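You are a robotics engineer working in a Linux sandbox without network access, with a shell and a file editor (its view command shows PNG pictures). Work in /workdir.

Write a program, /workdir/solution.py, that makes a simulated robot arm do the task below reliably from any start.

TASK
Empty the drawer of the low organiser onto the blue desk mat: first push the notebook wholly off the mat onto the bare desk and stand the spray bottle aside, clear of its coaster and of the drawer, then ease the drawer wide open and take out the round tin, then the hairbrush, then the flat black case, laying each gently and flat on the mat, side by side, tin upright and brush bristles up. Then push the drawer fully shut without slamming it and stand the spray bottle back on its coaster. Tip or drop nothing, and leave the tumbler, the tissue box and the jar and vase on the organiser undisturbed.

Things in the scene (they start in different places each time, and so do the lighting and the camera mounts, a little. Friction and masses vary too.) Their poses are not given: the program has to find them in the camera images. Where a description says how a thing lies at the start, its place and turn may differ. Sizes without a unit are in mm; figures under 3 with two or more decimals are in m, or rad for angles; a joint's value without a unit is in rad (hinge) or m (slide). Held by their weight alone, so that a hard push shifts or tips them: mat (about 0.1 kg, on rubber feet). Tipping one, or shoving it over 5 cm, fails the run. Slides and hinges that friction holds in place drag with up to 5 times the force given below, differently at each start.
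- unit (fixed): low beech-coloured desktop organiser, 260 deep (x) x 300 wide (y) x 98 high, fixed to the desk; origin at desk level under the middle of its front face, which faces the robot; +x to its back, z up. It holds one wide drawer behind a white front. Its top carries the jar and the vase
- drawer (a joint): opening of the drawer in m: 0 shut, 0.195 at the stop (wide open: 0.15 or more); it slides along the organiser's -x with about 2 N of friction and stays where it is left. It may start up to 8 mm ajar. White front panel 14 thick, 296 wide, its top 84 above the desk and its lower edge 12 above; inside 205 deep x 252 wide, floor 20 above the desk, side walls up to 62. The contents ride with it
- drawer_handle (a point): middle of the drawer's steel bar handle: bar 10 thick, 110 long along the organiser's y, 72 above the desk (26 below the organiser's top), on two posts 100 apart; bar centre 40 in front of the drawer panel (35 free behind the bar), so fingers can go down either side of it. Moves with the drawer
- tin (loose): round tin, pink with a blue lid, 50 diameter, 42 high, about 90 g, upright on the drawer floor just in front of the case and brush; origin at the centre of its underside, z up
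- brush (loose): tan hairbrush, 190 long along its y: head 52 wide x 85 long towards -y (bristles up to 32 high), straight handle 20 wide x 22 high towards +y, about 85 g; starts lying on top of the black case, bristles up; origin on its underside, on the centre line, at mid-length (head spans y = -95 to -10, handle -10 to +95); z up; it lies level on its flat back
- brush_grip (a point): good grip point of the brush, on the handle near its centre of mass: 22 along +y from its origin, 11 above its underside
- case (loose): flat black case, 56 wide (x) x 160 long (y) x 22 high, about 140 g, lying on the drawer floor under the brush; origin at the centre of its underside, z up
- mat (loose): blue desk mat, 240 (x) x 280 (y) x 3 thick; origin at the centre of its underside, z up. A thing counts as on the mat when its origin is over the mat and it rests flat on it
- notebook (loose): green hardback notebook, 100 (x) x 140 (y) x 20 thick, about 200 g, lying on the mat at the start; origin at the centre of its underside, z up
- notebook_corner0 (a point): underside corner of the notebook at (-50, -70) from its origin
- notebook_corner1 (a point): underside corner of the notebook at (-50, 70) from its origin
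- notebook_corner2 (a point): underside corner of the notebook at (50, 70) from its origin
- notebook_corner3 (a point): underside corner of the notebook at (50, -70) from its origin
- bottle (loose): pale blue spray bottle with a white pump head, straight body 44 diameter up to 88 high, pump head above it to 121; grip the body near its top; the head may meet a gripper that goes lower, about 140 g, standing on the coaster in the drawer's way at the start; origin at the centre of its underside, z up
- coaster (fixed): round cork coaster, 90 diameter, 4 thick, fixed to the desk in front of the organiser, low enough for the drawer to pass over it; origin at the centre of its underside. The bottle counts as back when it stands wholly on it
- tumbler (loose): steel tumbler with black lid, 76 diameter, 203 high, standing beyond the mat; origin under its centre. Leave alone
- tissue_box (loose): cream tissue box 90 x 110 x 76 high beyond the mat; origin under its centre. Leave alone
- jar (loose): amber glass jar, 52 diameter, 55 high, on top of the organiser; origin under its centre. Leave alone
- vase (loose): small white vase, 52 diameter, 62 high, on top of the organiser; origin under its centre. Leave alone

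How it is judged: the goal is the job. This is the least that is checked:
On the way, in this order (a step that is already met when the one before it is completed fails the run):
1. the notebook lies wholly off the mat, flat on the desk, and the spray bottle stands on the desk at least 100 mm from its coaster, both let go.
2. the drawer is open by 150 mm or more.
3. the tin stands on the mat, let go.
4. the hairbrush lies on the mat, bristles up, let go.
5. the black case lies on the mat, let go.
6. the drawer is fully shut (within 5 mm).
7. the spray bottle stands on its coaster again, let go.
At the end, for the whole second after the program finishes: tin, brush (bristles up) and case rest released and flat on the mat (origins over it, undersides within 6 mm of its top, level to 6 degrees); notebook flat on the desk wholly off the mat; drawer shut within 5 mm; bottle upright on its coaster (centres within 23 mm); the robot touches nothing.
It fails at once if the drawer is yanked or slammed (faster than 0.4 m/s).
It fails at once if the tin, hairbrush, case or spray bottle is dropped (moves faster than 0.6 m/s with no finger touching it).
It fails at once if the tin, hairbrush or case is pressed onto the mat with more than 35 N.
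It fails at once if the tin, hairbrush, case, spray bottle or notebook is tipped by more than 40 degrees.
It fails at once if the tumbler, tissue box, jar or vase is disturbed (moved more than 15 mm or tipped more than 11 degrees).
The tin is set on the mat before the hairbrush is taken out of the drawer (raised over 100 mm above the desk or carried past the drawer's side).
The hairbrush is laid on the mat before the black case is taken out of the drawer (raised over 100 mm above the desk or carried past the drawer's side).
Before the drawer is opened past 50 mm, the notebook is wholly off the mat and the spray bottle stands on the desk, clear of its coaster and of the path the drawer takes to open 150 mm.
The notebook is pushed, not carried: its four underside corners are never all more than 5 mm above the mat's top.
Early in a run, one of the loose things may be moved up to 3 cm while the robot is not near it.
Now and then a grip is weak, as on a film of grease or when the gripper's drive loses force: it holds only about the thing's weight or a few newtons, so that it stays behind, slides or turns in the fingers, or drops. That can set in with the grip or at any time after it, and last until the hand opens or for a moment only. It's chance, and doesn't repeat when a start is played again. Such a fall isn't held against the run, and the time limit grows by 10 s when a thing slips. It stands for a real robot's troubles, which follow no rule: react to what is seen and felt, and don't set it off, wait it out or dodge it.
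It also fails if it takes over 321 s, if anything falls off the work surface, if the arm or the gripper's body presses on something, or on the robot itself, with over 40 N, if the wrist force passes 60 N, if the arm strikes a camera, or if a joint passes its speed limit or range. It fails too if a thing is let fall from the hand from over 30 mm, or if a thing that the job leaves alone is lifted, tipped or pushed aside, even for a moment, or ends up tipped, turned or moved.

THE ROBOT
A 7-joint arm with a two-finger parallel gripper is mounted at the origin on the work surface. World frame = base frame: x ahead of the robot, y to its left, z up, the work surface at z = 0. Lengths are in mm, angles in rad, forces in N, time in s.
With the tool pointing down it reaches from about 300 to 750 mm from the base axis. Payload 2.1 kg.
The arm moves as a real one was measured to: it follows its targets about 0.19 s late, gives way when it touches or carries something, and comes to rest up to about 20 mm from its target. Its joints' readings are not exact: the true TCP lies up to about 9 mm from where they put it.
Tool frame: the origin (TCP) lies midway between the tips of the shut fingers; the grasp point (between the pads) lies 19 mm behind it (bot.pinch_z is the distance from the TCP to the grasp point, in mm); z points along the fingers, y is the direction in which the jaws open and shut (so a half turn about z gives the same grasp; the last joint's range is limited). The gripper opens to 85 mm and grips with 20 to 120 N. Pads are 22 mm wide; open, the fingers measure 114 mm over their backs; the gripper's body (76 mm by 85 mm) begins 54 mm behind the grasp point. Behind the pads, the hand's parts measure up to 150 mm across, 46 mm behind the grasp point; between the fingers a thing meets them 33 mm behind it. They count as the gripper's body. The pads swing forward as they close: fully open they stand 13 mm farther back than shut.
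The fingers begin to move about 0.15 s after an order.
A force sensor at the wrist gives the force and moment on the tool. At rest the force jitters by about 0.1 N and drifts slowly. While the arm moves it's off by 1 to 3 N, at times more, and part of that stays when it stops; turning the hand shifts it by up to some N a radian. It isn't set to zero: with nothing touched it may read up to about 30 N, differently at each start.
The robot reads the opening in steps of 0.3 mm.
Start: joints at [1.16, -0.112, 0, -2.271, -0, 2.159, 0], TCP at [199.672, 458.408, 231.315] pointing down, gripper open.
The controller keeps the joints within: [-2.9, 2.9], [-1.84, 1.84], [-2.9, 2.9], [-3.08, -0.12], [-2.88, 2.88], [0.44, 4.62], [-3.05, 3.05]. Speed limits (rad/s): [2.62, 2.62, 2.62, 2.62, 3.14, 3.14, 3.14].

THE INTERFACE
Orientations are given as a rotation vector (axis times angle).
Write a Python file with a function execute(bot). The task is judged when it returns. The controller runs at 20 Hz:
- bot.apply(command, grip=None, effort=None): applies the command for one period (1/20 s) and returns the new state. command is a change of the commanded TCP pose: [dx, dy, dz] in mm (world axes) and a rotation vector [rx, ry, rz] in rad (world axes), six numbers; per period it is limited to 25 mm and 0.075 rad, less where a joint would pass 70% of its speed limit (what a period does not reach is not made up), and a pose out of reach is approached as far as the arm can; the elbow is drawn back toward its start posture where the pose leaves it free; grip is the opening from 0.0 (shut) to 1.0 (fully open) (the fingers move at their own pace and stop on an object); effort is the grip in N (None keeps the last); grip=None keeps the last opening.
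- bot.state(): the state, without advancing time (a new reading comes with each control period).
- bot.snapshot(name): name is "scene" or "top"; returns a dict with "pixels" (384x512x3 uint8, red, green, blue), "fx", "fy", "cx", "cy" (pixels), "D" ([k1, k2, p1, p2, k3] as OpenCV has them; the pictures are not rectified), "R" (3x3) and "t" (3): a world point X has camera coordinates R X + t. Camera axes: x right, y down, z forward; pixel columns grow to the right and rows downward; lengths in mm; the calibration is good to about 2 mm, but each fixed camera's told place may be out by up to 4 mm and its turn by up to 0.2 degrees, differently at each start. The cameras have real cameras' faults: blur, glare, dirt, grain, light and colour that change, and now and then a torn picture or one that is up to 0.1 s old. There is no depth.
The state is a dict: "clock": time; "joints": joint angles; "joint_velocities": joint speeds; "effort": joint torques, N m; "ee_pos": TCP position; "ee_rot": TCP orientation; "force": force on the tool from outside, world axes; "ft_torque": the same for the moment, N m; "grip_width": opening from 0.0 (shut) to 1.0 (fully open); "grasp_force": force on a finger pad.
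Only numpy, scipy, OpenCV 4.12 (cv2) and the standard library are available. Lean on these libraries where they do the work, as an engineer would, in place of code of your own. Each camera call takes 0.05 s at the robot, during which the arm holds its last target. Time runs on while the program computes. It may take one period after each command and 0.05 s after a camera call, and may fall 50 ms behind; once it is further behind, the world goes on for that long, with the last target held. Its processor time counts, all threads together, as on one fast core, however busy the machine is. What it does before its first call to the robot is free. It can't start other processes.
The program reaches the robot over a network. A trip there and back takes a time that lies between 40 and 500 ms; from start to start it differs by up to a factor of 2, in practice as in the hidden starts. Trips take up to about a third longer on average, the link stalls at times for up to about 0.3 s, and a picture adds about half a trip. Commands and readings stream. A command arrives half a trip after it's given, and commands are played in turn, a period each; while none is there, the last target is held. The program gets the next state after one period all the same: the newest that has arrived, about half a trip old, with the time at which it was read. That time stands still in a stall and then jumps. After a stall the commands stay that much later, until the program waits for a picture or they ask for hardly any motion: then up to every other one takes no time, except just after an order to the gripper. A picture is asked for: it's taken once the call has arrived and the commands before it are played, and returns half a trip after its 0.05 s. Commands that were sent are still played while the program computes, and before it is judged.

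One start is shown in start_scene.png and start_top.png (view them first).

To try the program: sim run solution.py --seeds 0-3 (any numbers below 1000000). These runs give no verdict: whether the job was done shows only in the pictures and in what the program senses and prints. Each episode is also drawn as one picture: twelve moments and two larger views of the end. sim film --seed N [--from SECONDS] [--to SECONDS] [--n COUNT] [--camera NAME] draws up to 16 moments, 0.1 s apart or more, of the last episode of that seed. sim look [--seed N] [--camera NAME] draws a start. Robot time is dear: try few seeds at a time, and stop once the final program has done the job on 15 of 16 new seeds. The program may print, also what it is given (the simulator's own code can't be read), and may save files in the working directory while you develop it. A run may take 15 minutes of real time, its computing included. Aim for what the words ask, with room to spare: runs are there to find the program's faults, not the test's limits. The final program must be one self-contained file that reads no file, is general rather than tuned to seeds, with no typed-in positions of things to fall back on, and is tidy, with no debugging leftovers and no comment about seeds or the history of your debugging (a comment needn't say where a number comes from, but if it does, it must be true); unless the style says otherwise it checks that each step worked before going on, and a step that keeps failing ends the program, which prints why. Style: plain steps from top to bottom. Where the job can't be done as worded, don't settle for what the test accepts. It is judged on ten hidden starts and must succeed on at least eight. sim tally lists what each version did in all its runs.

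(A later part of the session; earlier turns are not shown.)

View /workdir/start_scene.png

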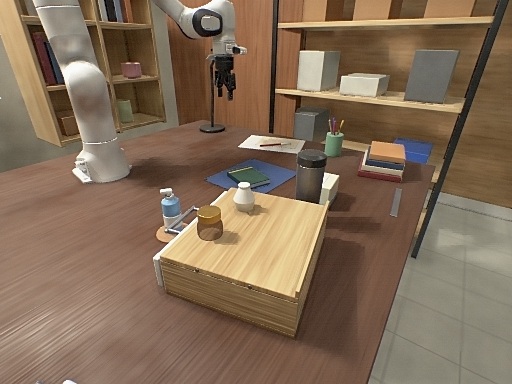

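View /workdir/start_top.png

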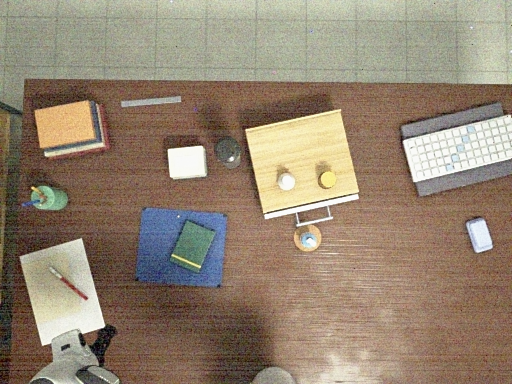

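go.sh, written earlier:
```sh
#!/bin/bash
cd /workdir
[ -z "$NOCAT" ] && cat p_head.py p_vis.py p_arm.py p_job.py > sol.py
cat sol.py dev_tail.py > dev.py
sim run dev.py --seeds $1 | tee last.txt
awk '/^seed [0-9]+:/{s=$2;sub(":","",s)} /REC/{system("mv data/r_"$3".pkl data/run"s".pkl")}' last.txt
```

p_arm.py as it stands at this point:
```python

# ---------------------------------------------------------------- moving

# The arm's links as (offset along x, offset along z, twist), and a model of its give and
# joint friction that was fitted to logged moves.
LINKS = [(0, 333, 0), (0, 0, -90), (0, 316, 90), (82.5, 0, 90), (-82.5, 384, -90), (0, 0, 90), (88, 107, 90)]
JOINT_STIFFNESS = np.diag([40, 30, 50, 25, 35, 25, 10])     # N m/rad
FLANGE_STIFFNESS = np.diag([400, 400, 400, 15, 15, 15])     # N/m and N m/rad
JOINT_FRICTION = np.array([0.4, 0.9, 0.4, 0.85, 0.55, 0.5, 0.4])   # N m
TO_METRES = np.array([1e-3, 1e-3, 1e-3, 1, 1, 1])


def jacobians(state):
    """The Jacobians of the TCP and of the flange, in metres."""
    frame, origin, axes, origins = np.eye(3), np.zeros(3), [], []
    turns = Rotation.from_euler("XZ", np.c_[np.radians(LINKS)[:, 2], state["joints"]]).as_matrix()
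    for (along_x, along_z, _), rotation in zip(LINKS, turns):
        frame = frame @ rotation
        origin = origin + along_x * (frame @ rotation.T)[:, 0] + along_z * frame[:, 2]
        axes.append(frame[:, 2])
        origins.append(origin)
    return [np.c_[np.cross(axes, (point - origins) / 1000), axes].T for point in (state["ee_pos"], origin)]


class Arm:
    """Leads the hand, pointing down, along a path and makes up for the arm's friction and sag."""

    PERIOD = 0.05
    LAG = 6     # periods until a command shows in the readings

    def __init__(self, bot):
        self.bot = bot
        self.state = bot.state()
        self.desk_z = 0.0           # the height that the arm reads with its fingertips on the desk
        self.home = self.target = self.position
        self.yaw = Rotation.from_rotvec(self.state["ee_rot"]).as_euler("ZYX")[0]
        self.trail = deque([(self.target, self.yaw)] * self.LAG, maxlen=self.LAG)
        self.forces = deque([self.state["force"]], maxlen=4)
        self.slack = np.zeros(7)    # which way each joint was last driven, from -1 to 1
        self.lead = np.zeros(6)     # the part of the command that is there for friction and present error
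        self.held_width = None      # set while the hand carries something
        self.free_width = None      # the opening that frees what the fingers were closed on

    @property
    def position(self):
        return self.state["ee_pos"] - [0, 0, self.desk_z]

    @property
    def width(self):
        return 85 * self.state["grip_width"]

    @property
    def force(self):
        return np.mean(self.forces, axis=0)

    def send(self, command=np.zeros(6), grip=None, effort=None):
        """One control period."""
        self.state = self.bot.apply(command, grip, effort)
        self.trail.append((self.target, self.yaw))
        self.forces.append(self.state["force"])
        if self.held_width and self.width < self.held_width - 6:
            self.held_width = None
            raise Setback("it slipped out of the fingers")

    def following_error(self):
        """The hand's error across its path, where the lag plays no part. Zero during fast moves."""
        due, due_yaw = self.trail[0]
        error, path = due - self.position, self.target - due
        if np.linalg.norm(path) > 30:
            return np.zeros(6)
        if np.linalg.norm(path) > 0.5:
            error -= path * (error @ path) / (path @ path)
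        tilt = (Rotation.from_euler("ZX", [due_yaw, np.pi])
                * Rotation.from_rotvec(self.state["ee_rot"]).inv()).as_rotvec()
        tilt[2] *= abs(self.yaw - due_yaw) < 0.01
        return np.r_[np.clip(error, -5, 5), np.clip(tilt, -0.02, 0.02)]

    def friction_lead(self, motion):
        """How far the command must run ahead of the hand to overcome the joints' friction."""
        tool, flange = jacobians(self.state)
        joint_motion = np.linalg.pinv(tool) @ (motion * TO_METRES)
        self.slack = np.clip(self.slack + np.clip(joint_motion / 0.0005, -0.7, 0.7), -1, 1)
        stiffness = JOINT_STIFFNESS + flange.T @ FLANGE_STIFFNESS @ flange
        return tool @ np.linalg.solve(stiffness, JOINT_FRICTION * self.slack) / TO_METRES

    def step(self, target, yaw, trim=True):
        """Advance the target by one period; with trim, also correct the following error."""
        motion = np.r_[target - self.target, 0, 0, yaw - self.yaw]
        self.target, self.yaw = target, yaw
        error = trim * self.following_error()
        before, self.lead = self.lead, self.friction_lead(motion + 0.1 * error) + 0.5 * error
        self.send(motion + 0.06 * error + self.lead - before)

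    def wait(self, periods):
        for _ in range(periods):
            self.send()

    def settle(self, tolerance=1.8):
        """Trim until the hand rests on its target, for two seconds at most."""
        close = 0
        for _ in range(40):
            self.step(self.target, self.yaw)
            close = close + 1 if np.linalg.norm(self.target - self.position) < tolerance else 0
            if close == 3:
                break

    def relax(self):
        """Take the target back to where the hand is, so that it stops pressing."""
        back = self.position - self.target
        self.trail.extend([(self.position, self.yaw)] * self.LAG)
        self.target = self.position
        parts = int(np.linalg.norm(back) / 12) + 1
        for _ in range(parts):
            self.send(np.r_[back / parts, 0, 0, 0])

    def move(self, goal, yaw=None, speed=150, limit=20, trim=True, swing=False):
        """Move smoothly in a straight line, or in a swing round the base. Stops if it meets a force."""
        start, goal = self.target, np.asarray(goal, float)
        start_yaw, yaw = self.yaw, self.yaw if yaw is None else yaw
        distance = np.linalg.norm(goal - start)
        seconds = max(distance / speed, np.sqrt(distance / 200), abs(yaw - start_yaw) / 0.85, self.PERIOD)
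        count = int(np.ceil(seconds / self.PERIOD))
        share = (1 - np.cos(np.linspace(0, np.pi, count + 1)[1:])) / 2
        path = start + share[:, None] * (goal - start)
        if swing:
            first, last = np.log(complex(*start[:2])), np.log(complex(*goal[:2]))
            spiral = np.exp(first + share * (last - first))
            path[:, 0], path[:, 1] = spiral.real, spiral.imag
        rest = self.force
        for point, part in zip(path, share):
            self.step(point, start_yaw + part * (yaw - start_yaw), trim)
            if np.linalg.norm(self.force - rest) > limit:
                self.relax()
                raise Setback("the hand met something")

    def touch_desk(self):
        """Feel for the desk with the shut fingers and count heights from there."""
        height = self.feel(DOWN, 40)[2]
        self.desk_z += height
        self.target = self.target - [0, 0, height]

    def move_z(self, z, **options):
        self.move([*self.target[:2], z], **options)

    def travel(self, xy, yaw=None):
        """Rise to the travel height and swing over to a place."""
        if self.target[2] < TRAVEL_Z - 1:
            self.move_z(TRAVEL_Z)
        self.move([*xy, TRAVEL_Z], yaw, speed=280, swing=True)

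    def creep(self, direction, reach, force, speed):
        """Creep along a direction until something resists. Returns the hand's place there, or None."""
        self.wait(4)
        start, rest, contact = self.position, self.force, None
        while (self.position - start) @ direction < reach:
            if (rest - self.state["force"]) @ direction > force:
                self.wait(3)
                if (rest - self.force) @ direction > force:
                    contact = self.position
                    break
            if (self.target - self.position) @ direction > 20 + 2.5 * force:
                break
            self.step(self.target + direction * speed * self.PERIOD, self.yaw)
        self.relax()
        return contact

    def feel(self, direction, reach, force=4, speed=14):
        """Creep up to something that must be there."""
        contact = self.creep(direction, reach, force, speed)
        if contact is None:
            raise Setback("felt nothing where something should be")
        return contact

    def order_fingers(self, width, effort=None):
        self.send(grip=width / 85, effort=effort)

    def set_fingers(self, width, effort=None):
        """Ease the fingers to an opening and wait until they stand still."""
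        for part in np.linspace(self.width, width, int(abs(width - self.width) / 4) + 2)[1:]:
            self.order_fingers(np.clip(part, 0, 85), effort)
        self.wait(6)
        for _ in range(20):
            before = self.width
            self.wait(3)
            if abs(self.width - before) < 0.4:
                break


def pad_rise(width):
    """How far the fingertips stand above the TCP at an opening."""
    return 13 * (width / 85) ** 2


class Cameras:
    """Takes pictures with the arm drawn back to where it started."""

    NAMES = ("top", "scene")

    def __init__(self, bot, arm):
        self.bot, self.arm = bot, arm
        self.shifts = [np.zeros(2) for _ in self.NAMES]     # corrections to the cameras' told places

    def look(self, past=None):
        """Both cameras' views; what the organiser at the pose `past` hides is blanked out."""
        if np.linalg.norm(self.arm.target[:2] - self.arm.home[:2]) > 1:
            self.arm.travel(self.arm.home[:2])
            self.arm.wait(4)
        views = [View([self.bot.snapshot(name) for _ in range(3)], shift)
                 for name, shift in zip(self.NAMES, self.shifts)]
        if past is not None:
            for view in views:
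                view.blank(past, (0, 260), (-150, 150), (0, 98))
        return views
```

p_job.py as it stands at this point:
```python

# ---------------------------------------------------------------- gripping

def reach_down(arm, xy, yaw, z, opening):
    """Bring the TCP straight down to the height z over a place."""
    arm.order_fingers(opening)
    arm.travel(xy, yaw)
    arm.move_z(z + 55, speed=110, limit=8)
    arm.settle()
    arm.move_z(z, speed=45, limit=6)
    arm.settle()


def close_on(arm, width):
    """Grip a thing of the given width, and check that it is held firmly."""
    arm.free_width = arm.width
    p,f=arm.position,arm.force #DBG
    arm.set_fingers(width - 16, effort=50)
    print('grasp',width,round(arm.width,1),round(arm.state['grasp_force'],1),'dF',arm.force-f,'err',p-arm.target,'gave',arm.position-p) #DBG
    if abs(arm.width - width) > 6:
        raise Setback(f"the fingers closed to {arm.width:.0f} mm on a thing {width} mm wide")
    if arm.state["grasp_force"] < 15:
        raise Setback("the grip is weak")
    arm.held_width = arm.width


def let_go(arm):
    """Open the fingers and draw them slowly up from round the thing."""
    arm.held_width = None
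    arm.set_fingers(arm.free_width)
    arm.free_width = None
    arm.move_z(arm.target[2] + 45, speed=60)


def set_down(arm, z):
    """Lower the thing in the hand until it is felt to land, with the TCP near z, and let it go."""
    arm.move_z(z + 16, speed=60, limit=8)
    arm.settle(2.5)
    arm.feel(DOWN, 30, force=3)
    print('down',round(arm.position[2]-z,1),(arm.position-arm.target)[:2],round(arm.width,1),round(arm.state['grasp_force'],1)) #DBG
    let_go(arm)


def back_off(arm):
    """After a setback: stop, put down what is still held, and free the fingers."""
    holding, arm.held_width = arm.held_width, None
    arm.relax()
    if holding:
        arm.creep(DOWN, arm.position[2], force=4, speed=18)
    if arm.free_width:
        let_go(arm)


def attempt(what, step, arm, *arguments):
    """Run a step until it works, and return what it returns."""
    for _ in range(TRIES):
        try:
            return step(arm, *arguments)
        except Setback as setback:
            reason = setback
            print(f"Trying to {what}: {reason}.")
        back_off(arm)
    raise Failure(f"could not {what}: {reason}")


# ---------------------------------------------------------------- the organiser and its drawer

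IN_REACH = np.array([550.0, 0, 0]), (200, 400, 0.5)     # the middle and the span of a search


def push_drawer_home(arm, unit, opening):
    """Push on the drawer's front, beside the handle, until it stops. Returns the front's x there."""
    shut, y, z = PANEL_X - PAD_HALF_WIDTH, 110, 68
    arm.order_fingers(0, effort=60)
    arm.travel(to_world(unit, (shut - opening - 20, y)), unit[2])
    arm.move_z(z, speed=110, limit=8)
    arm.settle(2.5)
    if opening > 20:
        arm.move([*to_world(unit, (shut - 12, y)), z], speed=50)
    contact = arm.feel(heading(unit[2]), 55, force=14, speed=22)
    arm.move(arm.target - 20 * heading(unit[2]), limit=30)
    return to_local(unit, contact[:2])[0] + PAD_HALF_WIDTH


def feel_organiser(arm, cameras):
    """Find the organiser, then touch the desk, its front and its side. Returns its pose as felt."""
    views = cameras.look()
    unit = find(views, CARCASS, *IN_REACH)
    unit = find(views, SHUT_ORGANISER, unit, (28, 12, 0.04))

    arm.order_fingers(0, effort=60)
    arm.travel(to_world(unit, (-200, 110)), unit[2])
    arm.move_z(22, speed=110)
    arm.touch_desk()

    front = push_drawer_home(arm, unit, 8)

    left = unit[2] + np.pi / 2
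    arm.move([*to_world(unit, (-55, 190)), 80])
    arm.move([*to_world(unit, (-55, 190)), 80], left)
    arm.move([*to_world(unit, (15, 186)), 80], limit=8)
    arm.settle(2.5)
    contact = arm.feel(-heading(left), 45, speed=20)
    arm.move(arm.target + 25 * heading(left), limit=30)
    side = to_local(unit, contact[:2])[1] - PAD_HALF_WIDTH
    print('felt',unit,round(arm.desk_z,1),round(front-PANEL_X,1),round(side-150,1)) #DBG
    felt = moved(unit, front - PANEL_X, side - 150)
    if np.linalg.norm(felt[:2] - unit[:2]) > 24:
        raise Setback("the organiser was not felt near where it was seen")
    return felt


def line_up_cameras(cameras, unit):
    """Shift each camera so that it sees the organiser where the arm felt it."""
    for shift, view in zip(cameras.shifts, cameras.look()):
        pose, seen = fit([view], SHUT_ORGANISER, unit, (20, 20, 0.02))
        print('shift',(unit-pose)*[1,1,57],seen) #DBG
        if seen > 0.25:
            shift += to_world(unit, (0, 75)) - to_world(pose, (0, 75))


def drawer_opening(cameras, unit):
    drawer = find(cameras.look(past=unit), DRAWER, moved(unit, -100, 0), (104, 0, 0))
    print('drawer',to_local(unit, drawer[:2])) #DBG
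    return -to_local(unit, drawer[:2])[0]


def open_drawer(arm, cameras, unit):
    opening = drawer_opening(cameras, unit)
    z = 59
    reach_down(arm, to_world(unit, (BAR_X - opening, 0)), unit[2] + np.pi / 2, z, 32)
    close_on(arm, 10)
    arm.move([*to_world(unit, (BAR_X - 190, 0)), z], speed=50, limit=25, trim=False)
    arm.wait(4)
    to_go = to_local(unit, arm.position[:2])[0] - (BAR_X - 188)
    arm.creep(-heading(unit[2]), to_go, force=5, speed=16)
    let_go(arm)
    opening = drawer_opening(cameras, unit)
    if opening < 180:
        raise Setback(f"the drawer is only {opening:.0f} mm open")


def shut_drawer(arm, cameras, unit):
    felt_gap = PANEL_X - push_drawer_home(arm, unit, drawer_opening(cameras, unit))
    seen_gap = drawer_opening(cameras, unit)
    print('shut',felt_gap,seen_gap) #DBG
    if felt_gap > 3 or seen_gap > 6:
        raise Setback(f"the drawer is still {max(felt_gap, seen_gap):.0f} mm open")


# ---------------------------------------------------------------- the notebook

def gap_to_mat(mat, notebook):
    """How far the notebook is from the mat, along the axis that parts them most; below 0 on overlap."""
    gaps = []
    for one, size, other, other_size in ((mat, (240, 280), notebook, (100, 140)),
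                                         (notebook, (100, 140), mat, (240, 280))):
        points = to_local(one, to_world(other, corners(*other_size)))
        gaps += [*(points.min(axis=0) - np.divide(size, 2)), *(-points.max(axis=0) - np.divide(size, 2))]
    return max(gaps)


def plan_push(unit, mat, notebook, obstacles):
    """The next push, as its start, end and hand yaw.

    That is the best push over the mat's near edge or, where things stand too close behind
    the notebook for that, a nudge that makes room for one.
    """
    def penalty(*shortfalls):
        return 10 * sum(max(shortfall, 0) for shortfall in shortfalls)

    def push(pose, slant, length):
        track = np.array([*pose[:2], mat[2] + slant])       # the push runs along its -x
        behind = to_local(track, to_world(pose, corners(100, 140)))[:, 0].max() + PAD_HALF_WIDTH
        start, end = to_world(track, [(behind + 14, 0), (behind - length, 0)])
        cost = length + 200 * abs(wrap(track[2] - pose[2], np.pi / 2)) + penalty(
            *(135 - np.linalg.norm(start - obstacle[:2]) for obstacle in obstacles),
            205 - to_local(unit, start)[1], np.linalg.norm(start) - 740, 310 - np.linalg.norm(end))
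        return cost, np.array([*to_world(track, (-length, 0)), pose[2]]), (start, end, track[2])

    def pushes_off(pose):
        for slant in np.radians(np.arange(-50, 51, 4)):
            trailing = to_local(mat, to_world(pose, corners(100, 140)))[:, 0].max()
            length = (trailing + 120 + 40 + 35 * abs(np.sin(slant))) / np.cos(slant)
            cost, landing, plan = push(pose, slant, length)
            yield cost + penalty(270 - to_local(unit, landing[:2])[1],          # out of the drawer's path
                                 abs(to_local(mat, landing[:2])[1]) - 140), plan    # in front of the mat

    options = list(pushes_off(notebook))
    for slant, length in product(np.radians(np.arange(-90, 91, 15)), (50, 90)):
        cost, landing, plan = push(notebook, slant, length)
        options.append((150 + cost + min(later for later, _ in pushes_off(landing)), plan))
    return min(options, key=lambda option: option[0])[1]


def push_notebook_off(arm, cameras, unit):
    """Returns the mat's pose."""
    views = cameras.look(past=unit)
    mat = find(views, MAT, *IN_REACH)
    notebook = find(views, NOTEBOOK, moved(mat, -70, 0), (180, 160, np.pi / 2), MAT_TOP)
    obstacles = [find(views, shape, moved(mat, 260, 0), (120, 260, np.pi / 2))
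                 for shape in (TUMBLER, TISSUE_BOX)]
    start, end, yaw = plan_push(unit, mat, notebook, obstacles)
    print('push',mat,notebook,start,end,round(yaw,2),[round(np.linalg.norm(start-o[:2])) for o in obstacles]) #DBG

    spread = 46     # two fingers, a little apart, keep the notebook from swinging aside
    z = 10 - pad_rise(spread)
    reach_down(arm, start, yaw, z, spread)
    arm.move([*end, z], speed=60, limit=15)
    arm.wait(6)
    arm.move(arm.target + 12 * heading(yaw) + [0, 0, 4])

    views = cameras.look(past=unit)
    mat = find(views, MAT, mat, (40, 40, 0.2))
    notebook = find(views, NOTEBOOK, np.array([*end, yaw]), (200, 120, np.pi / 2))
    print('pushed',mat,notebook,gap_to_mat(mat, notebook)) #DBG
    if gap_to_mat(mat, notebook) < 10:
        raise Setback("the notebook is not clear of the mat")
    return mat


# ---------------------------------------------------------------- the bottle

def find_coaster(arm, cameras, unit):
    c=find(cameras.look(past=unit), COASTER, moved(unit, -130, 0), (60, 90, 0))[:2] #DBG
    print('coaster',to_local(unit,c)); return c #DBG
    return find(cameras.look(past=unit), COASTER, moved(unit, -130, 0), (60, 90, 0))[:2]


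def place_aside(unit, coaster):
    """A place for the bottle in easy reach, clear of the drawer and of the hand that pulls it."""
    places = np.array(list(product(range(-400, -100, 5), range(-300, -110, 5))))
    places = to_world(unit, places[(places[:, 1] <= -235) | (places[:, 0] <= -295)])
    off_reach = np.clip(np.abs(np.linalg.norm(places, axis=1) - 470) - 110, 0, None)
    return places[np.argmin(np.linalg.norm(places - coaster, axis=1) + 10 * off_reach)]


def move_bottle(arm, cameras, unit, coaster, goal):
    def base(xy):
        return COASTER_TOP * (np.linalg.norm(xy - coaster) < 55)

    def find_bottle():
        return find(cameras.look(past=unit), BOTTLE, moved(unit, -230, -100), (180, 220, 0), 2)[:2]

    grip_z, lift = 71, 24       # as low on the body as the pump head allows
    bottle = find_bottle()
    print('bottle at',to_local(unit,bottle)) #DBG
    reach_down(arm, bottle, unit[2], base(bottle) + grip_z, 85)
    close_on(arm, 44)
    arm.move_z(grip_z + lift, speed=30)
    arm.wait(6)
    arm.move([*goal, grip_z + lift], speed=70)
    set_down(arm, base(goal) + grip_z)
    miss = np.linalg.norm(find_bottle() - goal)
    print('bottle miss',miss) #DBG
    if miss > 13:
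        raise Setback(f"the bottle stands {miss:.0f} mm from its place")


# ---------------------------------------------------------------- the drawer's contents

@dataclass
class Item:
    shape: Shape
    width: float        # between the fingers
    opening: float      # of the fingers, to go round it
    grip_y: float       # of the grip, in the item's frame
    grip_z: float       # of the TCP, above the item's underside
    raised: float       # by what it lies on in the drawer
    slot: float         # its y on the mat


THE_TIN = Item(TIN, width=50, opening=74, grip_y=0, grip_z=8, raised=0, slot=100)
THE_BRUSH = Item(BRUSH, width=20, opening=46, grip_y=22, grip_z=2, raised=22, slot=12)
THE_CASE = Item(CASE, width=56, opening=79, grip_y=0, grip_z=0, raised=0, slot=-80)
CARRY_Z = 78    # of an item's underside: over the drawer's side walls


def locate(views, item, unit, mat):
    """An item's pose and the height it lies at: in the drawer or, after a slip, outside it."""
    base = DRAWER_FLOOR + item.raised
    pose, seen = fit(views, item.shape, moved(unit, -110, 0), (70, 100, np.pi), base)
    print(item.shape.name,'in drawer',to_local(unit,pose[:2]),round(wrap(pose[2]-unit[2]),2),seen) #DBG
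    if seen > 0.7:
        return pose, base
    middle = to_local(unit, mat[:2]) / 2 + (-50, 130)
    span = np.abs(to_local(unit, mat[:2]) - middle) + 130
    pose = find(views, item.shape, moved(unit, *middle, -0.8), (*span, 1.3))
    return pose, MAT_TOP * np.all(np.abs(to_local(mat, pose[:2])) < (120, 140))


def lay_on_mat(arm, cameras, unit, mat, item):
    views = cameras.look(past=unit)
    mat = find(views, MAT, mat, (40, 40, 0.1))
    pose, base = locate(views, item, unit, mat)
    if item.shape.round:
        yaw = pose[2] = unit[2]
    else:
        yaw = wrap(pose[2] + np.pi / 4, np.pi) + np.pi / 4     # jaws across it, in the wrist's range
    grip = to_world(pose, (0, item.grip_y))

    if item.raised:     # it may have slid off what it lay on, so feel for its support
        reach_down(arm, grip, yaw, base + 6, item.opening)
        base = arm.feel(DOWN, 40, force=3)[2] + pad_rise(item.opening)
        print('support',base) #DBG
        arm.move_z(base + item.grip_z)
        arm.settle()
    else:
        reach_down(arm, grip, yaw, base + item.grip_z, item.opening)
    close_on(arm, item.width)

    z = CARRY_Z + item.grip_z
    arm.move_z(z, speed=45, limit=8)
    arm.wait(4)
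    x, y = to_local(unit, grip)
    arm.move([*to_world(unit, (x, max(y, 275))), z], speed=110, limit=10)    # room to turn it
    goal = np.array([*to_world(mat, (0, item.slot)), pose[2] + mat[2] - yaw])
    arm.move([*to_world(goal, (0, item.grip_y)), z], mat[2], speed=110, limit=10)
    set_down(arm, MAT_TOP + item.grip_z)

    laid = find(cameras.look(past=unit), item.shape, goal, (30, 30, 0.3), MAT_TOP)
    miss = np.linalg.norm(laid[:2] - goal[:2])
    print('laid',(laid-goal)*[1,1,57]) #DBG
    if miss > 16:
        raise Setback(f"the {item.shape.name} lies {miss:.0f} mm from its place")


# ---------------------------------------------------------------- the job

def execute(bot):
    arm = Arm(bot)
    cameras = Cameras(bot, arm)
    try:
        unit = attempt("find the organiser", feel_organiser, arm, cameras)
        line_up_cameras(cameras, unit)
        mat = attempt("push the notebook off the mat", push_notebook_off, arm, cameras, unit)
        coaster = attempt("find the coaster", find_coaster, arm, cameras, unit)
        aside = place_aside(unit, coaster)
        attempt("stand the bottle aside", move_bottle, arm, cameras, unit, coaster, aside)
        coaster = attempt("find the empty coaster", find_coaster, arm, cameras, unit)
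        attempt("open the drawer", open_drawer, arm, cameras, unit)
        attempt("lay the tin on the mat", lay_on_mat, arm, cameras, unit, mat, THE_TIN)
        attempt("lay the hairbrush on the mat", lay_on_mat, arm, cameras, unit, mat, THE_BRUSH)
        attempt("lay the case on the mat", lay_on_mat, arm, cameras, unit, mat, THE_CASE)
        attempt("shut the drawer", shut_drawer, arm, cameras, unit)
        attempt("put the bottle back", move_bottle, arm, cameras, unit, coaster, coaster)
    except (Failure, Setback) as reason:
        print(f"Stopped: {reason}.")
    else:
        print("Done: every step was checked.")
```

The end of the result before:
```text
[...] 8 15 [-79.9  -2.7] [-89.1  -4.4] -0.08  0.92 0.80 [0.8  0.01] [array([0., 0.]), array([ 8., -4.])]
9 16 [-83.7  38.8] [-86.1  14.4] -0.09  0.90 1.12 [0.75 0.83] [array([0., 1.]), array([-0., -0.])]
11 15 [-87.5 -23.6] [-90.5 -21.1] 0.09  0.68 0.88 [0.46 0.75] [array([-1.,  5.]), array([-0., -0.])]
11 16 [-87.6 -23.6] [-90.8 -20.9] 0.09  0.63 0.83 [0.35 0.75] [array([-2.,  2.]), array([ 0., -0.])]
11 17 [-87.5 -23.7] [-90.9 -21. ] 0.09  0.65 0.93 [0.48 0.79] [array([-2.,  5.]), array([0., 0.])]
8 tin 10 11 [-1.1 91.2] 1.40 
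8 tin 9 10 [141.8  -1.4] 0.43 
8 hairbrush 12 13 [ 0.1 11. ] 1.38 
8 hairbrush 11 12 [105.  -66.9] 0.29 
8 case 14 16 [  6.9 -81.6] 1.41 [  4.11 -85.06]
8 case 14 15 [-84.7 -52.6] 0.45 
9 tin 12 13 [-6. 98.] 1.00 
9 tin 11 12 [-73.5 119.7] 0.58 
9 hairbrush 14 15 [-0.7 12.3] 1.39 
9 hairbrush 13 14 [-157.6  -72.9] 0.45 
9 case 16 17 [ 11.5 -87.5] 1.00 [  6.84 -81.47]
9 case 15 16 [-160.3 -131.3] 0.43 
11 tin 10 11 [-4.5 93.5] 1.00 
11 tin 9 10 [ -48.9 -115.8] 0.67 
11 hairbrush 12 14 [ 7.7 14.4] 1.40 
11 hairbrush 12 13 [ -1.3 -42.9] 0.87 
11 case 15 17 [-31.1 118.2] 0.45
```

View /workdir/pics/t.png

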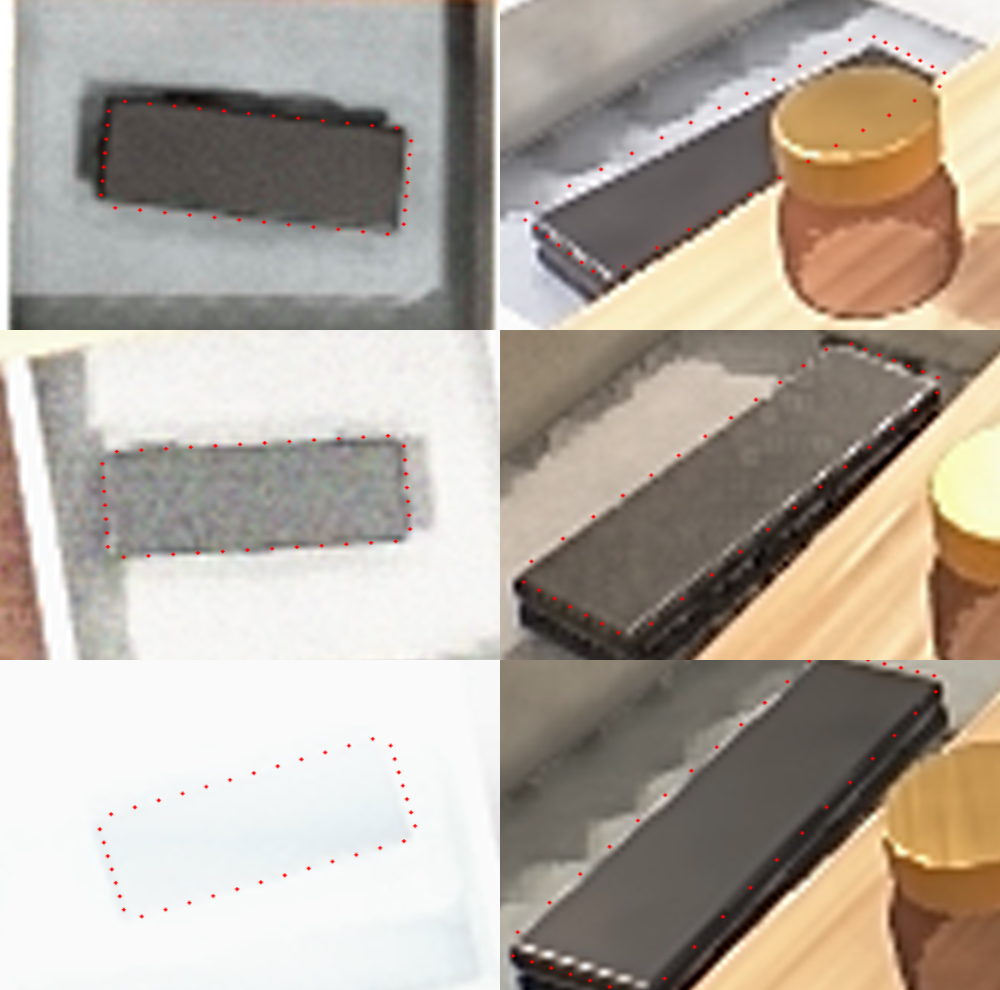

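```bash
cd /workdir; python3 - <<'E'
s=open('p_arm.py').read()
s=s.replace("return 13 * (width / 85) ** 2","return 13 * (width / 85) * (width - 36) / (85 - 36)")
s=s.replace("        self.slack = np.zeros(7)  ","        self.rest_force, self.force_limit = self.force, np.inf      # the guard of the latest move\n        self.slack = np.zeros(7)  ")
s=s.replace('''        rest = self.force
        for point, part in zip(path, share):
            self.step(point, start_yaw + part * (yaw - start_yaw), trim)
            if np.linalg.norm(self.force - rest) > limit:
                self.relax()
                raise Setback("the hand met something")
''','''        self.rest_force, self.force_limit = self.force, limit
        for point, part in zip(path, share):
            self.step(point, start_yaw + part * (yaw - start_yaw), trim)
            self.check_force()
''')
s=s.replace('''    def settle(self''','''    def check_force(self):
        if np.linalg.norm(self.force - self.rest_force) > self.force_limit:
            raise Setback("the hand met something")

    def settle(self''')
s=s.replace('''            self.step(self.target, self.yaw)
            close =''','''            self.step(self.target, self.yaw)
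            self.check_force()
            close =''')
open('p_arm.py','w').write(s)

s=open('p_job.py').read()
s=s.replace('''    arm.move_z(z, speed=45, limit=6)
    arm.settle()
''','''    arm.move_z(z, speed=45, limit=6)
    arm.settle()
    if np.linalg.norm(arm.target - arm.position) > 6:
        raise Setback("the hand did not get to its place")
''')
s=s.replace('''    if arm.state["grasp_force"] < 15:
        raise Setback("the grip is weak")
    arm.held_width = arm.width
''','''    check_grip(arm)
    arm.held_width = arm.width


def check_grip(arm):
    if arm.state["grasp_force"] < 15:
        raise Setback("the grip is weak")


def lift(arm, z, speed):
    """Raise the thing in the hand, and check that it is still held firmly."""
    arm.move_z(z, speed=speed, limit=8)
    arm.wait(6)
    check_grip(arm)
''')
s=s.replace("arm.move_z(arm.target[2] + 45, speed=60)","arm.move_z(arm.target[2] + 45, speed=60, limit=35)")
s=s.replace('''    if arm.free_width:
        let_go(arm)
''','''    if arm.free_width:
        let_go(arm)
    elif arm.target[2] < TRAVEL_Z - 45:
        arm.move_z(arm.target[2] + 45, speed=60, limit=35)
''')
s=s.replace("grip_z, lift = 71, 24       # as low on the body as the pump head allows","grip_z = 71     # as low on the body as the pump head allows")
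s=s.replace('''    arm.move_z(grip_z + lift, speed=30)
    arm.wait(6)
    arm.move([*goal, grip_z + lift], speed=70)''','''    lift(arm, grip_z + 24, speed=30)
    arm.move([*goal, grip_z + 24], speed=70, limit=8)''')
a=s.index('@dataclass\nclass Item'); b=s.index('# ---------------------------------------------------------------- the job')
s=s[:a]+'''@dataclass
class Item:
    shape: Shape
    span: tuple         # of the search for it in the drawer
    width: float        # between the fingers
    opening: float      # of the fingers, to go round it
    grip_y: float       # of the grip, in the item's frame
    grip_z: float       # of the TCP, above the item's underside
    raised: float       # by what it lies on in the drawer
    slot: float         # its y on the mat


THE_TIN = Item(TIN, (72, 100, 0), width=50, opening=74, grip_y=0, grip_z=8, raised=0, slot=97)
THE_BRUSH = Item(BRUSH, (65, 50, np.pi), width=20, opening=46, grip_y=22, grip_z=4.5, raised=22, slot=10)
THE_CASE = Item(CASE, (50, 45, 0.6), width=56, opening=79, grip_y=0, grip_z=1.5, raised=0, slot=-80)
CARRY_Z = 78    # of an item's underside: over the drawer's side walls


def sharpen(views, item, pose, base):
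    """The case's shadow is as dark as the case, so its pose is finished on its even top."""
    return fit(views, CASE_TOP, pose, (12, 36, 0.1), base)[0] if item is THE_CASE else pose


def locate(views, earlier, item, unit, mat):
    """An item's pose and the height it lies at: in the drawer or, after a slip, on the way to the mat."""
    base = DRAWER_FLOOR + item.raised
    pose, score = fit(views, item.shape, moved(unit, -96, 0), item.span, base)

    changes = [view.since(before) for view, before in zip(views, earlier)]
    for view in changes:
        view.blank(unit, (-209, 0), (-136, 136), (12, 62))
    mat_middle = to_local(unit, mat[:2])
    halfway = (mat_middle + (-100, 260)) / 2
    span = (*(np.abs(mat_middle - halfway) + 130), 1.3)
    outside, outside_score = fit(changes, item.shape, moved(unit, *halfway, -np.pi / 4), span)
    print(item.shape.name,'in drawer',to_local(unit,pose[:2]),round(wrap(pose[2]-unit[2]),2),round(score,2),'outside',to_local(mat,outside[:2]),round(outside_score,2)) #DBG

    if outside_score > max(score, 0.8):
        pose, base = outside, MAT_TOP * np.all(np.abs(to_local(mat, outside[:2])) < (120, 140))
    elif score < SEEN:
        raise Setback(f"cannot see the {item.shape.name}")
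    return sharpen(views, item, pose, base), base


def in_slot(item, pose, mat):
    """Whether the item lies at its place on the mat, lengthwise beside the others."""
    skew = 0 if item.shape.round else wrap(pose[2] - mat[2] + np.pi / 2, np.pi)
    return np.linalg.norm(to_local(mat, pose[:2]) - (0, item.slot)) < 16 and abs(skew) < 0.2


def lay_on_mat(arm, cameras, unit, mat, item, earlier):
    views = cameras.look(past=unit)
    mat = find(views, MAT, mat, (40, 40, 0.1))
    pose, base = locate(views, earlier, item, unit, mat)
    if in_slot(item, pose, mat):
        return
    if item.shape.round:
        yaw = pose[2] = unit[2]
    else:
        yaw = wrap(pose[2] + np.pi / 4, np.pi) + np.pi / 4     # jaws across it, in the wrist's range
    grip = to_world(pose, (0, item.grip_y))

    if item.raised:     # it may have slid off what it lay on, so feel for its support
        reach_down(arm, grip, yaw, base + 8, item.opening)
        base = arm.feel(DOWN, 40, force=3)[2] + pad_rise(item.opening)
        print('support',base) #DBG
        arm.move_z(base + item.grip_z)
        arm.settle()
    else:
        reach_down(arm, grip, yaw, base + item.grip_z, item.opening)
    close_on(arm, item.width)

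    z = CARRY_Z + item.grip_z
    lift(arm, z, speed=45)
    x, y = to_local(unit, grip)
    arm.move([*to_world(unit, (x, max(y, 275))), z], speed=110, limit=10)    # out to where it can turn
    goal = np.array([*to_world(mat, (0, item.slot)), pose[2] + mat[2] - yaw])
    arm.move([*to_world(goal, (0, item.grip_y)), z], mat[2], speed=110, limit=10)
    set_down(arm, MAT_TOP + item.grip_z)

    views = cameras.look(past=unit)
    laid = sharpen(views, item, find(views, item.shape, goal, (30, 30, 0.3), MAT_TOP), MAT_TOP)
    print('laid',(laid-goal)*[1,1,57]) #DBG
    if not in_slot(item, laid, mat):
        raise Setback(f"the {item.shape.name} does not lie in its place")


'''+s[b:]
a=s.index('        attempt("lay the tin'); b=s.index('        attempt("shut the')
s=s[:a]+'''        for item in (THE_TIN, THE_BRUSH, THE_CASE):
            earlier = cameras.look(past=unit)
            attempt(f"lay the {item.shape.name} on the mat", lay_on_mat, arm, cameras, unit, mat, item, earlier)
'''+s[b:]
open('p_job.py','w').write(s)
E
time ./go.sh 11,1,2,3
```

```text
seed 11: ran (212.74 s, 2.77 s of it while the program computed)
  peaks (forces smoothed over 0.04 s; joint_speed as a share of its limit): {'wrist_N': 23.81, 'joint_speed': 0.62}
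  printed:
      23.7 felt [ 607.68 -212.58    0.18] 2.1 7.0 -5.8
      28.1 shift [ 9.21 -4.38 -0.05] 0.6210902
      28.1 shift [ 7.04 -4.5  -0.05] 0.84508604
      29.6 push [521.24 110.33   0.05] [507.96 100.75   0.54] [582.65 135.08] [338.16  22.7 ] 0.43 [199, 210]
      44.5 pushed [521.22 110.65   0.04] [280.65  -0.31   0.45] 51.79045843810073
      45.7    LOW coaster 0.5752466
      45.7 coaster [-114.69   36.56]
      46.8 bottle at [-116.     37.25]
      54.1 grasp 44 41.7 50.8 dF [-0.02 -0.02  0.86] err [-0.2  -0.5  -0.93] gave [1.29 1.51 0.18]
      61.8 down -0.9 [-0.39 -0.58] 41.7 51.1
      69.0 bottle miss 4.366062299143312
      70.0 coaster [-113.44   36.88]
      71.1 drawer [-1.5 -0. ]
      78.3 grasp 10 8.1 50.3 dF [-1.17  0.45  1.89] err [-0.59 -0.31 -0.5 ] gave [ 0.28 -1.37  0.21]
      90.1 drawer [-196.      0.22]
      92.3 tin in drawer [-157.    -45.75] 0.0 1.01 outside [-111.05 -153.64] 0.55
      99.3 grasp 50 47.9 51.9 dF [-0.82  0.47  3.46] err [ 1.01 -0.31  1.35] gave [ 0.51  1.16 -0.61]
     109.3 down 5.8 [-0.  0.] 47.9 51.8
     114.8 laid [-4.99 -5.74  0.  ]
     117.7 hairbrush in drawer [-92.23 -21.09] 0.12 1.26 outside [-109.25  -34.78] 0.7
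     126.7 support 42.19837046830275
     128.9 grasp 20 19.3 20.3 dF [ 0.04 -0.06 -0.13] err [ 1.1  -0.41  0.75] gave [-1.37  0.64 -0.6 ]
     137.9 down 3.4 [0.03 0.  ] 18.7 54.5
     143.4 laid [-0.7  -2.86  1.05]
     146.2 case in drawer [-87.89 -24.4 ] 0.08 0.63 outside [-48.88 -51.35] 0.64
     154.3 grasp 56 54.6 55.3 dF [ 0.17 -0.36  0.39] err [ 0.54 -0.67  0.5 ] gave [-1.24  0.93 -0.62]
     164.8 down 0.8 [ 0.08 -0.01] 54.6 55.7
     170.9 laid [ 6.11 -5.52  2.32]
     172.0 drawer [-195.75   -0.25]
     188.2 drawer [-1.5 -0. ]
     188.2 shut -0.0718838863875817 1.5000127550477953
     189.2 bottle at [-293.25 -119.  ]
     197.1 grasp 44 41.7 50.9 dF [ 0.17 -0.04  0.4 ] err [-0.52  0.45 -0.68] gave [ 3.07 -0.23  0.07]
     204.6 down -0.7 [0.27 0.3 ] 41.7 51.0
     211.2 bottle miss 3.863389865131397
     211.2 Done: every step was checked.
     211.3 REC 6a28a9
seed 1: ran (205.12 s, 2.82 s of it while the program computed)
  peaks (forces smoothed over 0.04 s; joint_speed as a share of its limit): {'wrist_N': 28.3, 'joint_speed': 0.63}
  printed:
      22.3 felt [ 610.62 -211.68    0.09] 2.1 5.3 -6.1
      26.4 shift [  7.1  -13.7   -0.05] 0.890217
      26.4 shift [ 3.89 -5.92  0.16] 0.8633364
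      27.7 push [516.14 156.25  -0.11] [489.69 125.06   0.02] [566.1 124.7] [351.9 125.7] -0.0 [248, 229]
      42.0 pushed [516.45 156.22  -0.11] [293.38 121.45  -0.  ] 40.058932234910486
      42.9 coaster [-115.94  -35.63]
      43.8 bottle at [-120.    -36.25]
      51.2 grasp 44 41.7 50.9 dF [ 0.07 -0.06  1.12] err [-0.02 -0.09 -0.57] gave [2.5  2.54 0.27]
      58.1 down -0.6 [0.26 0.05] 41.7 51.1
      64.8 bottle miss 4.527692569068648
      65.7 coaster [-115.62  -35.62]
      66.6 drawer [-0.75  0.75]
      73.6 grasp 10 8.1 51.8 dF [-1.93  0.52  3.82] err [-0.8  -0.93  0.08] gave [0.07 0.41 0.05]
      85.2 drawer [-190.26    0.5 ]
      86.9 tin in drawer [-149.75  -25.25] 0.0 1.41 outside [-60.32 -68.6 ] 0.09
      94.3 grasp 50 47.9 51.9 dF [-0.55  0.24  3.23] err [0.49 0.46 0.27] gave [ 1.27 -1.48  0.59]
     104.9 down 1.4 [ 0.   -0.02] 47.9 51.9
     109.8 laid [-6.2  -3.57  0.  ]
     112.0 hairbrush in drawer [-94.25  17.28] -0.01 1.31 outside [-118.27  -63.79] 0.08
     119.2 support 42.078930979336384
     121.9 grasp 20 18.7 49.5 dF [0.06 0.17 1.64] err [0.15 0.76 0.85] gave [-0.71 -1.4  -0.37]
     131.0 down 1.8 [0.09 0.08] 18.7 49.7
     136.4 laid [ 3.35 -1.66 -0.52]
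     138.4 case in drawer [-90.31  14.44] 0.01 0.75 outside [88.99 21.01] 0.16
     146.9 grasp 56 54.6 55.9 dF [-0.59  0.01  2.62] err [ 0.42 -1.54  0.3 ] gave [ 0.34  1.24 -0.5 ]
     156.9 down 0.2 [ 0.08 -0.  ] 54.6 56.1
     162.6 laid [ 6.19 -1.89 -0.07]
     163.5 drawer [-190.25    0.5 ]
     179.7 drawer [-1.    0.75]
     179.7 shut -0.2321367856804386 1.0000000000000457
     180.6 bottle at [-294.5 -119.5]
     190.3 grasp 44 41.7 50.7 dF [-0.16  0.01 -0.89] err [-1.36 -1.14 -0.01] gave [-0.82  0.58  0.55]
     197.0 down 0.8 [-0. -0.] 41.7 51.2
     203.6 bottle miss 1.1858541225631056
     203.6 Done: every step was checked.
     203.8 REC 980391
seed 2: ran (214.77 s, 3.16 s of it while the program computed)
  peaks (forces smoothed over 0.04 s; joint_speed as a share of its limit): {'wrist_N': 23.27, 'joint_speed': 0.58}
  printed:
      24.2 felt [ 653.35 -153.91   -0.04] 2.4 8.0 -7.4
      28.9 shift [-2.22 -7.69 -0.16] 0.8968741
      28.9 shift [ 5.3  -7.2  -0.11] 0.80807817
      30.5 push [547.82 275.73   0.  ] [519.23 223.77   0.15] [596.7  232.26] [388.31 209.41] 0.11 [222, 169]
      45.3 pushed [548.13 276.22   0.  ] [326.76 197.32   0.12] 44.10482256382488
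      46.5 coaster [-110.94  -13.75]
      47.8 bottle at [-112.25   -5.5 ]
      55.0 grasp 44 41.7 51.1 dF [-0.45 -0.19  1.67] err [ 0.52  1.4  -0.33] gave [ 0.02 -2.54  0.25]
      62.8 down -0.8 [-0.3  -0.78] 41.7 51.3
      69.6 bottle miss 6.878408246098886
      70.8 coaster [-110.94  -13.75]
      72.0 drawer [-1.5  0.5]
      79.1 grasp 10 8.1 51.2 dF [-5.68  1.46  4.71] err [-0.65  0.06  0.48] gave [1.21 0.53 0.49]
      90.7 drawer [-194.01    0.75]
      93.2 tin in drawer [-151.5   -9.5] 0.0 1.41 outside [-143.52 -228.18] 0.51
     100.5 grasp 50 48.2 51.6 dF [ 0.06  0.06 -1.12] err [ 1.1   0.22 -0.77] gave [-2.2  -1.12  1.12]
     111.1 down 1.4 [-0.01 -0.  ] 48.2 51.9
     116.7 laid [-3.98 -3.77  0.  ]
     119.9 hairbrush in drawer [-89.69 -15.27] -0.05 1.37 outside [  26.71 -174.19] 0.32
     127.4 support 42.15250566919519
     129.4 grasp 20 18.7 49.9 dF [-0.17 -0.03 -0.69] err [ 0.94 -0.4   0.37] gave [-0.87 -0.84  0.16]
     138.2 down 1.6 [0.06 0.08] 18.7 50.5
     144.0 laid [ 4.49 -2.24  0.39]
     146.8 case in drawer [-90.72 -15.23] -0.04 1.14 outside [ -34.23 -139.09] 0.39
     156.1 grasp 56 54.6 56.0 dF [-1.17  0.53  2.85] err [ 1.24 -0.31 -0.35] gave [-1.85 -1.81  1.46]
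     165.7 down 0.8 [ 0.09 -0.09] 54.6 56.5
     171.5 laid [ 5.49 -1.32  0.11]
     172.8 drawer [-193.75    0.5 ]
     188.5 drawer [-1.5  0.5]
     188.5 shut -0.09737959098120896 1.4982142895105026
     189.8 bottle at [-289.   -116.75]
     199.5 grasp 44 41.7 51.0 dF [-0.14  0.14  1.47] err [ 1.22  1.47 -0.09] gave [-2.56 -5.95  0.44]
     206.6 down 0.9 [0.14 0.26] 41.7 51.1
     213.2 bottle miss 3.0777680630612543
     213.2 Done: every step was checked.
     213.4 REC f075f0
seed 3: ran (221.49 s, 2.9 s of it while the program computed)
  peaks (forces smoothed over 0.04 s; joint_speed as a share of its limit): {'wrist_N': 30.66, 'joint_speed': 0.62}
  printed:
      23.4 felt [ 618.35 -270.51    0.25] 2.3 1.5 -6.6
      28.1 shift [ 1.83 -3.15 -0.27] 0.8430678
      28.1 shift [ 2.99 -7.76  0.11] 0.7842008
      29.7 push [556.28 114.04  -0.05] [532.41 110.4   -0.22] [605.91  93.85] [390.66 142.3 ] -0.22 [263, 194]
      44.5 pushed [556.28 114.04  -0.05] [332.05 150.91  -0.21] 45.12865757756478
      45.7 coaster [-112.19   22.5 ]
      46.9 bottle at [-105.25   20.25]
      54.5 grasp 44 41.7 51.0 dF [-0.16 -0.17  1.77] err [ 0.17  0.55 -0.26] gave [ 0.67 -0.79 -0.  ]
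      62.8 down -0.4 [-0.08 -0.04] 41.7 51.3
      70.3 bottle miss 5.29740502510419
      71.5 coaster [-112.19   22.5 ]
      72.7 drawer [0.   0.25]
      81.2 grasp 10 8.1 51.4 dF [-3.68  1.64  2.85] err [-0.63 -0.93  0.99] gave [-0.32 -2.14 -0.35]
      93.8 drawer [-180.25   -0.25]
      96.3 tin in drawer [-143.   28.] 0.0 1.39 outside [-296.09 -168.76] 0.36
     104.1 grasp 50 48.2 51.9 dF [-0.46  0.25  2.75] err [0.82 0.06 0.36] gave [ 1.31 -0.59  0.49]
     114.5 down 1.5 [-0.01  0.  ] 48.2 51.9
     120.6 laid [-5.42 -3.5   0.  ]
     123.8 hairbrush in drawer [-85.49  -6.53] 0.03 1.33 outside [-250.84 -156.2 ] 0.22
     132.1 support 42.11007450826097
     134.6 grasp 20 18.7 50.0 dF [-0.34  0.22  2.48] err [-0.36 -0.42  1.24] gave [-0.86  0.08 -0.51]
     144.1 down 1.9 [-0.01  0.01] 18.7 50.2
     150.1 laid [ 2.78 -1.44  0.39]
     153.0 case in drawer [-80.71  -6.51] 0.05 1.11 outside [-212.72 -170.3 ] 0.23
     160.4 grasp 56 54.6 55.4 dF [-0.35  0.09  3.59] err [0.58 0.42 0.27] gave [ 0.73 -0.96  0.07]
     170.6 down 1.8 [ 0.11 -0.02] 54.6 55.3
     176.6 laid [ 3.07 -0.15  1.09]
     177.8 drawer [-180.25   -0.25]
     194.8 drawer [0.   0.25]
     194.8 shut -0.19560513411516212 -0.0008928552447889191
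     196.0 bottle at [-310.   -116.75]
     205.4 grasp 44 41.7 51.1 dF [-0.23  0.55  3.13] err [0.53 0.11 0.88] gave [-0.98 -1.09  0.18]
     212.9 down 1.1 [0.15 0.1 ] 41.7 51.0
     220.0 bottle miss 0.8124999999999554
     220.0 Done: every step was checked.
     220.1 REC fa388a
seed 1 drawn, picture: /workdir/pics/film_22_1.png
seed 2 drawn, picture: /workdir/pics/film_22_2.png
seed 3 drawn, picture: /workdir/pics/film_22_3.png
seed 11 drawn, picture: /workdir/pics/film_22_11.png
4 run

real	10m0.654s
user	0m0.116s
sys	0m0.072s
```

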